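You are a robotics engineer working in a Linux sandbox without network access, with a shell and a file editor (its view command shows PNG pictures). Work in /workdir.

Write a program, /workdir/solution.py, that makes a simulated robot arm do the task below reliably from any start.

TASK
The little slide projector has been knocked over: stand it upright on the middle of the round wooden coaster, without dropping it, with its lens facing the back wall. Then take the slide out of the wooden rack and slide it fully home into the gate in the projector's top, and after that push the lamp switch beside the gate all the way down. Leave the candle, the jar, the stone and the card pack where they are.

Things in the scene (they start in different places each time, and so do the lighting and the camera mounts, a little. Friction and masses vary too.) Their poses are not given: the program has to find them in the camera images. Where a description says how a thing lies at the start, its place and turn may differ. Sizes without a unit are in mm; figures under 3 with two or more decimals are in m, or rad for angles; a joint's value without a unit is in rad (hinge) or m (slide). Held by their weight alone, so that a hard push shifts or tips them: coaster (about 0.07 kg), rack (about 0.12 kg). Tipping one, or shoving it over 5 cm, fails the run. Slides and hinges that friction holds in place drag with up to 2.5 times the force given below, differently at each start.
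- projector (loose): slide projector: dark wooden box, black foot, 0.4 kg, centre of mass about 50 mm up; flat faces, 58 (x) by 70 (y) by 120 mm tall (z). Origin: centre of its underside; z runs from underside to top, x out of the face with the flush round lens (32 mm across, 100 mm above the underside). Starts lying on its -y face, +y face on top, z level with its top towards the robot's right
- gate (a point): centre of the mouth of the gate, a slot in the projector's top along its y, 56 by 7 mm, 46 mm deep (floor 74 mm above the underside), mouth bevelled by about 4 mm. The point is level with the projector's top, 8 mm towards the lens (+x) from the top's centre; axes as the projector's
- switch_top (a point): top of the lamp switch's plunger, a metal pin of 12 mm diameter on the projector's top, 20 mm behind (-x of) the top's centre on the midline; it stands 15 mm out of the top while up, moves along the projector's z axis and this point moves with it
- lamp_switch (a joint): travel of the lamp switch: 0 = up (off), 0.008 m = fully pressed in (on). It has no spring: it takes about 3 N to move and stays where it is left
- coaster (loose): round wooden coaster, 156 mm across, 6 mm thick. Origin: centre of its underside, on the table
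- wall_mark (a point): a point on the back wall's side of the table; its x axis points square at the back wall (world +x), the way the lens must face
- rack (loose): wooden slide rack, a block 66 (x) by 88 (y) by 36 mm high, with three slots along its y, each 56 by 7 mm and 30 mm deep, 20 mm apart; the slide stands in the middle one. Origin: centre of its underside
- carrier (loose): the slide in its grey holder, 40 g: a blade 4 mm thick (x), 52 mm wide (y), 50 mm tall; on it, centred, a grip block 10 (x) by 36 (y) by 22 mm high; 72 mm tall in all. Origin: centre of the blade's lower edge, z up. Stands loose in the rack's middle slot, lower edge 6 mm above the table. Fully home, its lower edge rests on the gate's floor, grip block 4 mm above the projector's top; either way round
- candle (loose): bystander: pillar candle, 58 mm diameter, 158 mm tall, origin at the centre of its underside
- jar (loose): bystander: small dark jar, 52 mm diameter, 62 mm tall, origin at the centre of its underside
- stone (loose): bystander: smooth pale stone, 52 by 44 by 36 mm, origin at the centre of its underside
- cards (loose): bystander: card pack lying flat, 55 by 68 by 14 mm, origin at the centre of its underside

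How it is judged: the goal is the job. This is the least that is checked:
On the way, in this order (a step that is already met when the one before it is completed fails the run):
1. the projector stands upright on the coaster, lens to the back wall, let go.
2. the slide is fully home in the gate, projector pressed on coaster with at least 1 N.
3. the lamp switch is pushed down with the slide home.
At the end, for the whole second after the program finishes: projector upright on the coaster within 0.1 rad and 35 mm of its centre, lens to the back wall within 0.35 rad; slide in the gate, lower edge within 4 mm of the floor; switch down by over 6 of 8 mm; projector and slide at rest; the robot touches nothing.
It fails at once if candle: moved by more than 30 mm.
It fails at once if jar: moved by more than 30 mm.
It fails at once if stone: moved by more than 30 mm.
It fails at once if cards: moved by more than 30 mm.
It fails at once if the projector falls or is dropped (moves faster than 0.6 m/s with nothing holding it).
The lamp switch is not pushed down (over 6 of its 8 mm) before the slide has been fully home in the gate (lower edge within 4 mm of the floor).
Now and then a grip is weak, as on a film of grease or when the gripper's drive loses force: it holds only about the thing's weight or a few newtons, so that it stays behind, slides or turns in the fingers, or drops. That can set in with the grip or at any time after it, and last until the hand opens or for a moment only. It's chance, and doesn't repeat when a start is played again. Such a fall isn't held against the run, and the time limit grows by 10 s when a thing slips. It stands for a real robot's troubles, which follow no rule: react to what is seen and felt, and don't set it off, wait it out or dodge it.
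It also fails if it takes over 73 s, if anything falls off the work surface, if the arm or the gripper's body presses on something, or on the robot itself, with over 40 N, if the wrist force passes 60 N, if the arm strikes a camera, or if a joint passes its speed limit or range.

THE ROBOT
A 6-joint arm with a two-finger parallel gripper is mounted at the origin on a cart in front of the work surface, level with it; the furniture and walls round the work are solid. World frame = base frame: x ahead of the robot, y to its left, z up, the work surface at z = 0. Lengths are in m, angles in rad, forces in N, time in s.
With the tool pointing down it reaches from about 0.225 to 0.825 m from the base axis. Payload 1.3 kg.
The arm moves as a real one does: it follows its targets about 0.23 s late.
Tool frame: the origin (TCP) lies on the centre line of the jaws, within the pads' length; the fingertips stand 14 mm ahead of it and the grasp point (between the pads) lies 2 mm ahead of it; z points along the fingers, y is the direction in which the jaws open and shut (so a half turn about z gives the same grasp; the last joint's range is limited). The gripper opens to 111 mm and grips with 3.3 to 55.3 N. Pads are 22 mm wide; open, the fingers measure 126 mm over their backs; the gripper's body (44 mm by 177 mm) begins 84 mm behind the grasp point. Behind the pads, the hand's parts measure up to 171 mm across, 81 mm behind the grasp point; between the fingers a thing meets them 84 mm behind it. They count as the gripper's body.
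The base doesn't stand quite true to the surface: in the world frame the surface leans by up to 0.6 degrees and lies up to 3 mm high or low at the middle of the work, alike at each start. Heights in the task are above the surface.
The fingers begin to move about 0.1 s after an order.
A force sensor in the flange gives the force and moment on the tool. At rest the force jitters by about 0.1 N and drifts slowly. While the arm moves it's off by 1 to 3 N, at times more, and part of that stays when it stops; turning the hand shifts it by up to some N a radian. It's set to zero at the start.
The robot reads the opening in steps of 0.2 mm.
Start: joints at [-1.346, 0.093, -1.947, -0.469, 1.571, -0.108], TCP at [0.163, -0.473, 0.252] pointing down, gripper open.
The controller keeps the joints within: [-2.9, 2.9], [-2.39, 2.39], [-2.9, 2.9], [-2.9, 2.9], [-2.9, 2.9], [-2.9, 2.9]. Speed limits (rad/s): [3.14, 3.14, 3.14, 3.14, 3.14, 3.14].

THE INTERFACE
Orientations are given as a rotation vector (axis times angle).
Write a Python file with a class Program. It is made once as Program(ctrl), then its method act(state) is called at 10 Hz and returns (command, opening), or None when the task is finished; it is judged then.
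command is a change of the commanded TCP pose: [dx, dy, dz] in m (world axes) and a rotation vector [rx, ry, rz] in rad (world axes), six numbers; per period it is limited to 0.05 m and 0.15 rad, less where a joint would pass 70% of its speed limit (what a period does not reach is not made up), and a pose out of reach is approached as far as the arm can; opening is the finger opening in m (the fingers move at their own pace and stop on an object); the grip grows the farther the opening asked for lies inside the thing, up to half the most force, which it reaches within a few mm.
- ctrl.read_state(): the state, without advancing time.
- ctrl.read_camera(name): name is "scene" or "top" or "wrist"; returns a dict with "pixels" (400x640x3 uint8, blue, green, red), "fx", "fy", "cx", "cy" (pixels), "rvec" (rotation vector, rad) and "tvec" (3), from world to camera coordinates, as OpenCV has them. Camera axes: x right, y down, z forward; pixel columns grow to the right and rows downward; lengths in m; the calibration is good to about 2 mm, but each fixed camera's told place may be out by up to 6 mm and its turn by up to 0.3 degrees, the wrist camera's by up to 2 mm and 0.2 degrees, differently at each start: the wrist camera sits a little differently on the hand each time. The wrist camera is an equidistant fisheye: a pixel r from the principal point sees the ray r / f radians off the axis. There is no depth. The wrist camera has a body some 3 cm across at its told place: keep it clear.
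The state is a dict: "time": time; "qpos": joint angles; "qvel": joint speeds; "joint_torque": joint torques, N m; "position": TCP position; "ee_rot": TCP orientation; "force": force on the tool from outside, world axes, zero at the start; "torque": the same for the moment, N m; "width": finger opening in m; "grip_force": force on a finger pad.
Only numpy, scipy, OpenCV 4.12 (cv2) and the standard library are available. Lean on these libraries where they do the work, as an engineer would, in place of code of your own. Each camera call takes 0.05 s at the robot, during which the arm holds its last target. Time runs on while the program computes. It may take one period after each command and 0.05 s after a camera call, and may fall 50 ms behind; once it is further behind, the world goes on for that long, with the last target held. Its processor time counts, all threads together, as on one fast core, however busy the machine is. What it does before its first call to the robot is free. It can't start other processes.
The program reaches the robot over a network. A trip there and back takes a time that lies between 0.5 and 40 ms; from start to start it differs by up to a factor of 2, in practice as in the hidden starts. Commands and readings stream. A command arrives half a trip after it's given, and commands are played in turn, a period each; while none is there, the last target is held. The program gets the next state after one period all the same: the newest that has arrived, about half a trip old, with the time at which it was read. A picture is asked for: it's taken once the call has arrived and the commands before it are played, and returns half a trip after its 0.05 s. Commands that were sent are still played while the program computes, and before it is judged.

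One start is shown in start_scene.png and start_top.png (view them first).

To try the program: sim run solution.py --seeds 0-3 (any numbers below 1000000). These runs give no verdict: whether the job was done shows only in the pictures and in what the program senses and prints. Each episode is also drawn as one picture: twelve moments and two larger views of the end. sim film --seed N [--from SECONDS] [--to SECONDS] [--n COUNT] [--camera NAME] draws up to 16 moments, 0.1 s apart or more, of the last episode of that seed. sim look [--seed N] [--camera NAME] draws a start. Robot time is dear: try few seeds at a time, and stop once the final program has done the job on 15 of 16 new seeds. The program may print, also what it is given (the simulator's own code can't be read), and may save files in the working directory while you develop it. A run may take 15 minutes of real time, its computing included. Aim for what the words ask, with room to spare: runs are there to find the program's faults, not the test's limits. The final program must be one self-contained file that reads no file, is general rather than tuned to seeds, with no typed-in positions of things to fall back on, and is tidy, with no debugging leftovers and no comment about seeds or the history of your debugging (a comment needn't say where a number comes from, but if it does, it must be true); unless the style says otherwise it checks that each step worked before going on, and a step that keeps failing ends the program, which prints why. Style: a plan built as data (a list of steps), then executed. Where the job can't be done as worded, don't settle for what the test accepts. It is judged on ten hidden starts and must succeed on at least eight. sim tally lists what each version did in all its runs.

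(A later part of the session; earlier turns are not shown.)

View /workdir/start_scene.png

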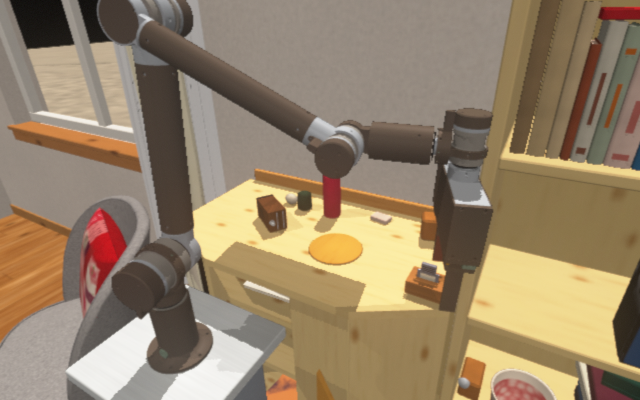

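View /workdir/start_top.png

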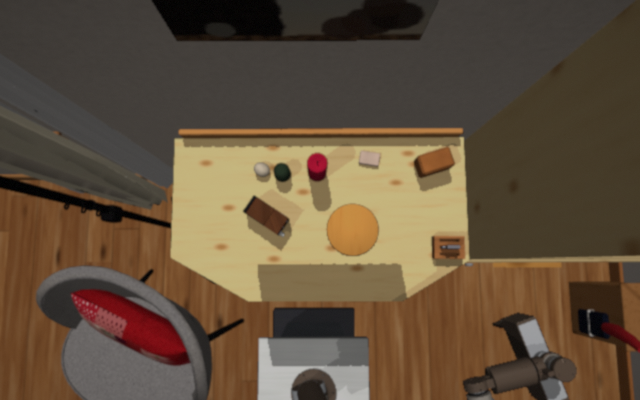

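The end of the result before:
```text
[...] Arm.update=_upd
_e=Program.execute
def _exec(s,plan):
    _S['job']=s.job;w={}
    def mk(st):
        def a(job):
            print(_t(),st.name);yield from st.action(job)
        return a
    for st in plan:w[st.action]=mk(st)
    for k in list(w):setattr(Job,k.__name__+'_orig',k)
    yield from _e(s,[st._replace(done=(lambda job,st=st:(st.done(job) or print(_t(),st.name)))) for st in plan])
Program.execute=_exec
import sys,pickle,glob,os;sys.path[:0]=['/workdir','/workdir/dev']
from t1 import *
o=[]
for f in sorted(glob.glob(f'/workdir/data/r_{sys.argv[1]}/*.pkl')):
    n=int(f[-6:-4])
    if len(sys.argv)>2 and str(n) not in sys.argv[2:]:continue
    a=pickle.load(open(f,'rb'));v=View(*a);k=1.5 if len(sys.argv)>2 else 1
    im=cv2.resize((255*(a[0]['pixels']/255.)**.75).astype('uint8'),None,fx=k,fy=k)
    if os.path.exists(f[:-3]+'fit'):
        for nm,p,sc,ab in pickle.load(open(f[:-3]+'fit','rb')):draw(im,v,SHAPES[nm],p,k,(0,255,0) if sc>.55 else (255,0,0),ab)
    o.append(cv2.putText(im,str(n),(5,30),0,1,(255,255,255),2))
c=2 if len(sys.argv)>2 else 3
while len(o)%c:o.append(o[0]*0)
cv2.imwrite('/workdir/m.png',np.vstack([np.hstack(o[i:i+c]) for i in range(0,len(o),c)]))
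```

```bash
cd /workdir && sed -n 282,334p solution.py; cat dev/t1.py; cat dev/mock.py; grep -n -A60 "ID 650dd" dev/all.log | head -80;  grep -n -A90 "ID 5ff35" dev/all.log | head -120
```

```text

    def resting(self, x, y, yaw=0.0, face=np.eye(4), level=0.0):
        """Pose on the surface, or `level` above it, centred over (x, y) after the turn `face`."""
        height = level + abs(face[2, :3]) @ self.size / 2
        middle = np.stack(np.broadcast_arrays(x, y, height), -1)
        return SURFACE @ shift(middle) @ turn(Z, yaw) @ face @ shift(-self.centre)

    def laid_down(self, pose, level):
        """The resting pose nearest to `pose`."""
        up = max((X, -X, Y, -Y, Z), key=lambda axis: pose[2, :3] @ axis)
        righting = Rotation.align_vectors([Z], [pose[:3, :3] @ up])[0].as_matrix()
        middle = self.middle(inv(SURFACE) @ pose)
        return self.resting(*middle[:2], face=frame(righting @ pose[:3, :3]), level=level)

    def mirrored(self, pose):
        """The poses that fill the same box."""
        halves = spin(np.pi * np.array([0 * Z, X, Y, Z]))
        return pose @ shift(self.centre) @ halves @ shift(-self.centre)

    def obstacle(self, pose, margin):
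        points = moved(pose, self.hull)
        top = points[:, 2].max() + margin
        if self.is_round:
            return Obstacle(*pose[:2, 3], 0, 0, 0, self.size[0] / 2 + margin, top)
        (x, y), (size_x, size_y), degrees = cv2.minAreaRect(np.float32(points[:, :2]))
        return Obstacle(x, y, np.radians(degrees), size_x / 2, size_y / 2, margin, top)


def on_side(quarter, half_depth):
    """Frame on one of the projector's four sides: x along its foot, y up, z outwards."""
    return turn(Z, quarter * np.pi / 2) @ frame([[0, 0, 1], [1, 0, 0], [0, 1, 0]], half_depth * X)


PROJECTOR_TOP, GATE_X, GATE_FLOOR, SWITCH_X = 0.12, 0.008, 0.074, -0.02
SWITCH_UP, SWITCH_DOWN = 0.135, 0.127
COASTER_TOP, RACK_TOP, RACK_FLOOR, SLIDE_TOP = 0.006, 0.036, 0.006, 0.072

SHAPES = {
    "projector": Shape(
        (0.058, 0.07, PROJECTOR_TOP), DARK_WOOD, solids=[(0.058, 0.07, 0, PROJECTOR_TOP)],
        details=[prism(rectangle(0.0032, 0.061, GATE_X + x), PROJECTOR_TOP, 0.1205, GREY) for x in (-0.01, 0.01)]
        + [prism(circle(0.012, SWITCH_X), 0.124, SWITCH_UP, GREY)] * 2    # twice: it tells front from back
        + [prism(circle(0.018, SWITCH_X), PROJECTOR_TOP, 0.121, GREY),                           # its collar
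           prism(circle(0.032, 0, 0.1), 0, 0.0005, GREY, on_side(0, 0.029))]                     # lens
        + [prism(rectangle(width, 0.005, 0, 0.0025), 0, 0.0002, GREY, on_side(quarter, depth), 0.015)  # foot
           for quarter, (width, depth) in enumerate([(0.07, 0.029), (0.058, 0.035)] * 2)]),
    "slide": Shape(
        (0.01, 0.052, SLIDE_TOP), GREY, solids=[(0.004, 0.052, 0, 0.05), (0.01, 0.036, 0.05, SLIDE_TOP)],
        parts=[prism(rectangle(0.004, 0.052), 0, 0.05, GREY, spacing=0.002),
               prism(rectangle(0.01, 0.036), 0.05, SLIDE_TOP, GREY, spacing=0.002)]),
    "rack": Shape((0.066, 0.088, RACK_TOP), RED_WOOD),
    "coaster": Shape((0.156, 0.156, COASTER_TOP), YELLOW_WOOD, is_round=True),
    "candle": Shape((0.058, 0.058, 0.158), CRIMSON, is_round=True),
import sys,pickle,time;sys.path.insert(0,'/workdir')
from solution import *
np.set_printoptions(precision=3,suppress=True,linewidth=170)
def draw(im,view,shape,pose,k,col=(0,255,0),above=-1):
    _,_,px,*_=view.outline(shape.edges,shape.solids,pose[None],above)
    for p in (px+.5)*k: cv2.circle(im,tuple(np.int32(p)),1,col,-1)
if __name__=='__main__':
    log,_=pickle.load(open('data/probe.pkl','rb'))
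    Q=np.array([s['qpos'] for s,_ in log]);T=forward(Q)[2];print(abs(T[:,:3,3]-[s['position'] for s,_ in log]).max(),abs(inverse(T)-Q).max(),forward(START_JOINTS)[2])
    o=[];L=[]
    old=View.search
    def srch(s,*a,**k):
        f=old(s,*a,**k);sc.append(f.score);return f
    View.search=srch
    for i in range(16):
        c,st=pickle.load(open(f'data/s{i}.pkl','rb'));sc=[]
        class C: read_camera=staticmethod(lambda n:c[n])
        j=Job(C);j.arm.update(st);t=time.process_time()
        try:list(j.survey())
        except Setback as e:print(e)
        t=time.process_time()-t;t1=time.process_time()
        try:_,g,goal=j.plan_transfer('projector')
        except Setback as e:print(e)
        print(i,round(t,2),round(time.process_time()-t1,2),np.array(sc),'slant',np.degrees(tilt(-(j.poses['projector']@g.pose)[:3,2])).round(),g.cost,np.degrees(heading(goal)).round(),goal[2,2].round())
        L.append(j.poses)
        v=View(c['top']);im=cv2.resize(c['top']['pixels'],None,fx=2,fy=2,interpolation=cv2.INTER_CUBIC)
        for n,p in j.poses.items():draw(im,v,SHAPES[n],p,2,(255,0,0) if n=='stone' else (0,255,0))
        o.append(im[220:600,330:970])
    pickle.dump(L,open('data/layouts.pkl','wb'))
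    cv2.imwrite('m.png',np.vstack([np.hstack(o[i:i+3]) for i in range(0,15,3)]))
import sys,pickle,time,io,contextlib;sys.path.insert(0,'/workdir')
import solution as S
from solution import *
np.set_printoptions(precision=3,suppress=True,linewidth=170)
def layout(seed,mode):
    L=pickle.load(open('/workdir/data/layouts.pkl','rb'))
    if seed<16 and not mode:return L[seed]
    r=np.random.default_rng(seed);U=r.uniform;P={}
    R={'coaster':(.44,.64,-.23,.04),'projector':(.40,.64,.09,.29),'rack':(.34,.58,-.39,-.2),'candle':(.55,.70,-.13,.14),'jar':(.62,.7,.05,.3),'stone':(.53,.7,.15,.3),'cards':(.58,.69,-.22,-.03)}
    for n,(a,b,c,d) in R.items():
        for _ in range(300):
            face,yaw=(ON_Y_FACE if n=='projector' else UPRIGHT),U(-.65,.65)
            if n=='projector' and mode=='proj':
                face=[ON_Y_FACE,turn(X,-np.pi/2),UPRIGHT,ON_X_FACE,turn(Z,np.pi)@turn(X,np.pi/2)@turn(Z,np.pi/2)][r.choice(5,p=[.3,.3,.2,.1,.1])];yaw=U(-1,1) if seed%2 else U(-3,3)
            p=SHAPES[n].resting(U(a,b),U(c,d),yaw,face)
            pts=moved(p,SHAPES[n].edges.point)*(1,1,0)
            if distances(pts,FURNITURE+[SHAPES[k].obstacle(v,0) for k,v in P.items()]).min()>(.03 if n=='candle' and 0 else .02):break
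        else:return layout(seed+100000,mode)
        P[n]=p
    P['slide']=P['rack']@SLOTS['rack'][0]
    if mode=='slide':
        P['projector']=SHAPES['projector'].resting(*P['coaster'][:2,3],level=.006)
        while 1:
            c=P['coaster'][:2,3]+U(0,1)*(P['rack']-P['coaster'])[:2,3]+r.normal(size=2)*.04
            p=SHAPES['slide'].resting(*c,U(-3.14,3.14),ON_X_FACE,.006*(norm(c-P['coaster'][:2,3])<.078))
            if distances(moved(p,SHAPES['slide'].hull),FURNITURE+[SHAPES[k].obstacle(v,0) for k,v in P.items() if k not in('slide','coaster')]).min()>.005:break
        P['slide']=p
    return P
class FV:
    def __init__(s,t):s.tool=t
    def cover(s,*a):pass
    def fit_in_hand(s,sh,e):return Fit(e,.9)
def survey(j):
    j.poses=dict(j.truth);yield from j.arm.wait(6)
def wv(j):
    yield from j.arm.wait(5);return FV(j.arm.pose)
Job.wrist_view=wv;Job.update=lambda *a,**k:True
Job.update_slide_in=lambda j,v,n:j.slot_of_slide(n) is not None
def hunt(j,*a):yield from j.arm.wait(1)
Job.hunt=hunt
_d=Arm.descend
def desc(a,st,lim):
    h={3:st[-1][0]+(.012 if st[-1][1]>.01 else .008),5:st[-1][0]+.007,12.5:st[-1][0]+.012,7:st[-1][0]+.010}.get(lim)
    yield from _d(a,st if h is None else st[:-1]+[(h,st[-1][1])],99);return h
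Arm.descend=desc
_cg=Job.plan_transfer
def cg(j,*a):
    g=_cg(j,*a);j.w=g.grasp.width if g.grasp else 0;return g
Job.plan_transfer=cg
PLAN[0]=PLAN[0]._replace(action=survey,retry=survey)
def run(a):
    seed,mode=a
    p=Program(None);j=p.job;j.truth=layout(seed,mode);j.w=0;t=0;room=1;o=io.StringIO();c=time.process_time();qm=0;q0=None
    with contextlib.redirect_stdout(o):
        while 1:
            T=j.arm.target;w=j.arm.opening
            if w<j.w and (j.holding or abs(w-max(j.w-.015,0))<1e-6):w=j.w
            r=p.act(dict(time=t,position=T[:3,3],ee_rot=Rotation.from_matrix(T[:3,:3]).as_rotvec(),force=np.zeros(3),grip_force=27,width=w))
            if r is None:break
            t+=.1;sp=j.spheres();q=inverse(j.arm.target[None])[0]
            if q0 is not None:qm=max(qm,abs(q-q0).max()*10,norm(r[0][3:])/.15*2.19,norm(r[0][:3])/.05*2.19,99*(abs(q).max()>2.88))
            q0=q
            room=min(room,(distances(moved(j.arm.target,sp[:,:3]),FURNITURE+[SHAPES[k].obstacle(j.poses[k],0) for k in MARGINS])-sp[:,3:]).min())
    return seed,t,room,qm,o.getvalue()
if __name__=='__main__':
    from multiprocessing import Pool
    mode=sys.argv[3] if len(sys.argv)>3 else ''
    R=Pool(4).map(run,[(i,mode) for i in range(int(sys.argv[1]),int(sys.argv[2]))])
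    for s,t,room,qm,o in R:
        if s<16 and not mode or 'Done' not in o or room<.002 or qm>2.19 or t>50:print(s,'%.1f room %.3f q %.2f'%(t,room,qm),o.replace('\n',' | ')[-130:].replace("check the projector: the projector does not yet stand on the coaster's middle, facing the wall",'AGAIN'))
    print('ok',np.mean(['Done' in r[4] for r in R]),'times',np.percentile([r[1] for r in R],[10,50,75,90,100]))
443:    ID 650dd
444-      0.0 find the projector
445-      2.7   v1 fit_an projector 0.64 [565.4 121.6  37. ] yaw 10.7 tilt 89.6
446-      2.7 take the projector
447-      8.1   v2 hand projector 0.67 [ 0.6 -5.4 -2.5] [-2.4 -0.   0.1]
448-      8.1 stand the projector
449-      9.4   v3 hand projector 0.67 [ 0.3 -0.6 -0. ] [-0.5 -0.  -0. ]
450-     11.0   contact 39.8 stages [45.1 28.1] [-1.5 -1.9  8.7]
451-     12.1 check the projector
452-     12.9   v4 fit_an projector 0.52 [501.1  59.4  37.1] yaw 0.6 tilt 89.7
453-     14.0   v5 search projector 0.64 [499.8  61.6  37.1] yaw 0.1 tilt 89.7
454-     15.6   v6 fit_an projector 0.51 [500.9  59.4  37.1] yaw 0.7 tilt 89.7
455-    15.6 s, check the projector: the projector is not where it was seen
456-     16.4 find the projector
457-     17.4   v7 search projector 0.63 [499.6  61.6  37.1] yaw 0.2 tilt 89.7
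458-     18.9   v8 fit_an projector 0.51 [500.9  59.3  37.1] yaw 0.7 tilt 89.7
459-     20.2   v9 search projector 0.64 [499.8  61.5  37.1] yaw 0.2 tilt 89.7
460-     21.8   v10 fit_an projector 0.52 [500.9  59.5  37.1] yaw 0.7 tilt 89.7
461-    21.8 s, find the projector: the projector is not where it was seen
462-     22.5 find the projector
463-     23.5   v11 search projector 0.64 [499.6  61.6  37.1] yaw 0.2 tilt 89.7
464-     25.0   v12 fit_an projector 0.52 [501.   59.3  37.1] yaw 0.6 tilt 89.7
465-     26.2   v13 search projector 0.64 [499.8  61.6  37.1] yaw 0.1 tilt 89.7
466-     27.7   v14 fit_an projector 0.51 [500.9  59.4  37.1] yaw 0.7 tilt 89.7
467-    27.7 s, find the projector: the projector is not where it was seen
468-     28.4 find the projector
469-     29.4   v15 search projector 0.64 [499.7  61.7  37.1] yaw 0.2 tilt 89.7
470-     30.9   v16 fit_an projector 0.52 [501.   59.3  37.1] yaw 0.6 tilt 89.7
471-     32.1   v17 search projector 0.64 [499.7  61.6  37.1] yaw 0.2 tilt 89.7
472-     33.5   v18 fit_an projector 0.52 [500.9  59.5  37.1] yaw 0.7 tilt 89.7
473-    33.5 s, find the projector: the projector is not where it was seen
474-     34.3 find the projector
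475-     35.3   v19 search projector 0.64 [499.5  61.6  37.1] yaw 0.4 tilt 89.7
476-     36.7   v20 fit_an projector 0.51 [501.   59.3  37.1] yaw 0.6 tilt 89.7
477-     38.0   v21 search projector 0.63 [499.6  61.7  37.1] yaw 0.3 tilt 89.7
478-     39.5   v22 fit_an projector 0.53 [501.1  59.5  37.1] yaw 0.6 tilt 89.7
479-    39.5 s, find the projector: the projector is not where it was seen
480-     40.2 find the projector
481-     41.2   v23 search projector 0.64 [499.6  61.7  37.1] yaw 0.3 tilt 89.7
482-     42.6   v24 fit_an projector 0.51 [501.   59.4  37.1] yaw 0.6 tilt 89.7
483-     43.9   v25 search projector 0.64 [499.8  61.6  37.1] yaw 0.1 tilt 89.7
484-     45.4   v26 fit_an projector 0.52 [500.8  59.6  37.1] yaw 0.7 tilt 89.7
485-    45.4 s, find the projector: the projector is not where it was seen
486-    Giving up: 'find the projector' failed 5 times.
487-seed 302: stopped at 49.29 s: joint 6 passed its speed limit (49.29 s, 1.76 s of it while the program computed)
488-  peaks (forces smoothed over 0.04 s; joint_speed as a share of its limit): {'wrist_N': 34.84, 'joint_speed': 1.49}
489-  printed:
490-      0.0 survey the desk
491-    ID 5ff35
492-      0.0 find the projector
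493-      2.8   v1 fit_an projector 0.72 [543.5 285.6  36. ] yaw 7.2 tilt 89.6
494-      2.8 take the projector
495-      7.0   v2 hand projector 0.82 [ 0.3 -0.1  0.4] [ 0.  -0.1 -0.2]
496-      7.0 stand the projector
497-      9.3   v3 hand projector 0.79 [0.3 0.9 0. ] [-0.  -0.2 -0.2]
498-     10.9   contact 69.7 stages [77.6 60.6] [-1.2  0.7  6.1]
499-     12.2 check the projector
500-     13.8   v4 fit_an projector 0.85 [ 454.7 -127.6    9.2] yaw -0.8 tilt 0.4
501-     13.8   v4 fit_re coaster 0.83 [ 454.1 -133.5    3.2] yaw -3.1 tilt 0.4
502-     13.8 find the slide
503-     15.1   v5 fit_re rack 0.94 [ 511.3 -339.8    4.6] yaw 162.3 tilt 0.4
491:    ID 5ff35
492-      0.0 find the projector
493-      2.8   v1 fit_an projector 0.72 [543.5 285.6  36. ] yaw 7.2 tilt 89.6
494-      2.8 take the projector
495-      7.0   v2 hand projector 0.82 [ 0.3 -0.1  0.4] [ 0.  -0.1 -0.2]
496-      7.0 stand the projector
497-      9.3   v3 hand projector 0.79 [0.3 0.9 0. ] [-0.  -0.2 -0.2]
498-     10.9   contact 69.7 stages [77.6 60.6] [-1.2  0.7  6.1]
499-     12.2 check the projector
500-     13.8   v4 fit_an projector 0.85 [ 454.7 -127.6    9.2] yaw -0.8 tilt 0.4
501-     13.8   v4 fit_re coaster 0.83 [ 454.1 -133.5    3.2] yaw -3.1 tilt 0.4
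502-     13.8 find the slide
503-     15.1   v5 fit_re rack 0.94 [ 511.3 -339.8    4.6] yaw 162.3 tilt 0.4
504-     15.1   v5 refine slide 0.97 [ 512.1 -340.4   10.4] yaw 162.2 tilt 1.2
505-     15.1 take the slide
506-     18.3   v6 hand slide 0.86 [-0.2 -0.7 -0.1] [ 0.4  0.2 -0. ]
507-     18.6 insert the slide
508-     20.4   v7 hand slide 0.59 [ 0.8 47.9 58.7] [78.4  0.   0. ]
509-     20.4   v7 fit_re projector 0.64 [ 454.7 -127.7    9.2] yaw -0.6 tilt 0.4
510-          err x [-5.2 -3.5 -1.8 -0.6  0.   1.   1.9  0.6 -0.2 -0.5 -0.4  1.7]
511-          err y [-6.8 -4.1 -3.5 -1.3 -0.1 -0.2 -0.9  0.3  1.   1.1  0.9  1.2]
512-          z     [186. 186. 186. 186. 185. 184. 181. 178. 174. 171. 165. 161.]
513-          fz    [ 0.  -0.2  0.1 -0.4 -0.2 -0.   0.2 -0.3  0.3  0.2  0.3 18.3]
514-     24.3   contact 163.1 stages [169.5 137.5 124.5] [-2.3  0.7 17.9]
515-    24.6 s, insert the slide: the slide caught on the gate's rim
516-     24.9 insert the slide
517-     25.3   v8 hand slide 0.09 [ 1.3 -0.1  0.1] [ 0.  0. -0.]
518-     25.3   v8 fit_re projector 0.63 [ 454.1 -130.     9.2] yaw -0.4 tilt 0.4
519-          err x [ 1.7  0.7  0.4  0.  -0.1 -0.1 -0.1 -0.1  0.   0.9]
520-          err y [-0.5 -0.3 -0.1  0.1  0.1  0.1  0.   0.  -0.   0.6]
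521-          z     [192. 187. 186. 183. 180. 177. 174. 171. 165. 160.]
522-          fz    [ 0.  -0.   0.2  0.2  0.3  0.3  0.6  0.7  0.2 17.6]
523-     28.0   contact 160.3 stages [169.5 137.5 124.5] [-2.1  0.  16.3]
524-    28.3 s, insert the slide: the slide caught on the gate's rim
525-     28.6 insert the slide
526-     29.1   v9 hand slide 0.23 [  0.3 -52.8  44.3] [-85.7   0.   -0. ]
527-     29.1   v9 fit_re projector 0.65 [ 453.8 -131.1    9.2] yaw -0.0 tilt 0.4
528-          err x [ 1.5  0.6  0.3  0.  -0.1 -0.1 -0.1 -0.1  0.  -0.   3.1]
529-          err y [-1.1 -0.5 -0.3 -0.1  0.1  0.1  0.   0.  -0.1 -0.   0.2]
530-          z     [192. 187. 186. 183. 180. 177. 174. 171. 165. 156. 152.]
531-          fz    [ 0.  -0.  -0.  -0.3 -0.4 -0.1 -0.3 -0.2 -0.  -0.6 16.4]
532-     31.9   contact 155.0 stages [169.5 137.5 124.5] [-2.5 -0.6 16.6]
533-    32.2 s, insert the slide: the slide caught on the gate's rim
534-     32.5 insert the slide
535-     33.0   v10 hand slide 0.21 [ -0.1 -63.2  58.4] [-94.3   0.   -0. ]
536-     33.0   v10 fit_re projector 0.66 [ 453.4 -131.5    9.2] yaw 0.6 tilt 0.4
537-          err x [ 1.6  0.7  0.4  0.1 -0.1 -0.1 -0.1 -0.   0.1  0.   0.4]
538-          err y [-1.  -0.3 -0.1  0.2  0.3  0.2  0.2  0.2  0.1  0.1  0.4]
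539-          z     [192. 187. 186. 183. 180. 177. 174. 171. 165. 156. 150.]
540-          fz    [ 0.  -0.1  0.2  0.5  0.6 -0.   0.2 -0.1 -0.3 -0.  17.8]
541-     35.9   contact 150.3 stages [169.5 137.5 124.5] [-2.9 -1.1 17.7]
542-     36.7 check the slide
543-     38.5   v11 fit_re projector 0.77 [ 454.  -129.9    9.2] yaw 0.3 tilt 0.4
544-     38.5   v11 fit_re coaster 0.82 [ 454.4 -133.7    3.2] yaw -8.0 tilt 0.4
545-     38.5   v11 refine slide 0.53 [ 461.9 -129.    83.2] yaw 0.7 tilt 2.2
546-     38.5 push the slide home
547-     40.0   contact 190.9 stages [179.2 159.2] [ 0.3 -0.9  9.9]
548-    40.3 s, push the slide home: the slide does not go down to the gate's floor
549-     40.3 check the slide
550-     41.0   v12 fit_re projector 0.83 [ 453.3 -129.9    9.2] yaw 0.7 tilt 0.4
551-     41.0   v12 fit_re coaster 0.85 [ 453.9 -133.9    3.2] yaw -16.9 tilt 0.4
552-     41.0   v12 refine slide 0.58 [ 461.2 -129.5   83.2] yaw 0.7 tilt 3.0
553-    41.0 s, check the slide: the slide is not in the gate
554-     41.0 find the slide
555-     41.7   v13 fit_re projector 0.83 [ 453.2 -130.     9.2] yaw 0.6 tilt 0.4
556-     41.7   v13 refine slide 0.59 [ 461.1 -129.5   83.3] yaw 0.9 tilt 3.6
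557-     42.4   v14 search slide 0.53 [367.8 106.3   6.6] yaw -35.8 tilt 89.9
558-     42.4   v14 search slide 0.34 [ 410.3 -103.4   13.9] yaw -61.4 tilt 89.9
559-     42.4   v14 search slide 0.05 [ 523.6 -268.1   45.2] yaw 114.6 tilt 89.6
560-     42.4   v14 search slide 0.18 [ 440.1 -147.7  134.3] yaw -67.8 tilt 90.1
561-     44.3   v15 search slide 0.73 [363.7 106.6   6.6] yaw 145.3 tilt 89.9
562-     44.3   v15 search slide 0.38 [449.4 -97.3  14. ] yaw -65.8 tilt 89.7
563-     44.3   v15 search slide 0.16 [ 473.3 -395.9   45.9] yaw 107.1 tilt 90.1
564-     44.3   v15 search slide 0.25 [ 447.6 -180.9  134.4] yaw 116.4 tilt 90.2
565-     46.5   v16 fit_an slide 0.63 [365.6 105.7   6.6] yaw 146.5 tilt 89.9
566-     46.5 take the slide
567-     49.1   contact 50.8 stages [28.3 12.3] [-2.   2.  12.5]
568-seed 301 drawn, picture: /workdir/pics/film_52_301.png
569-seed 302 drawn, picture: /workdir/pics/film_52_302.png
570-2 run
```

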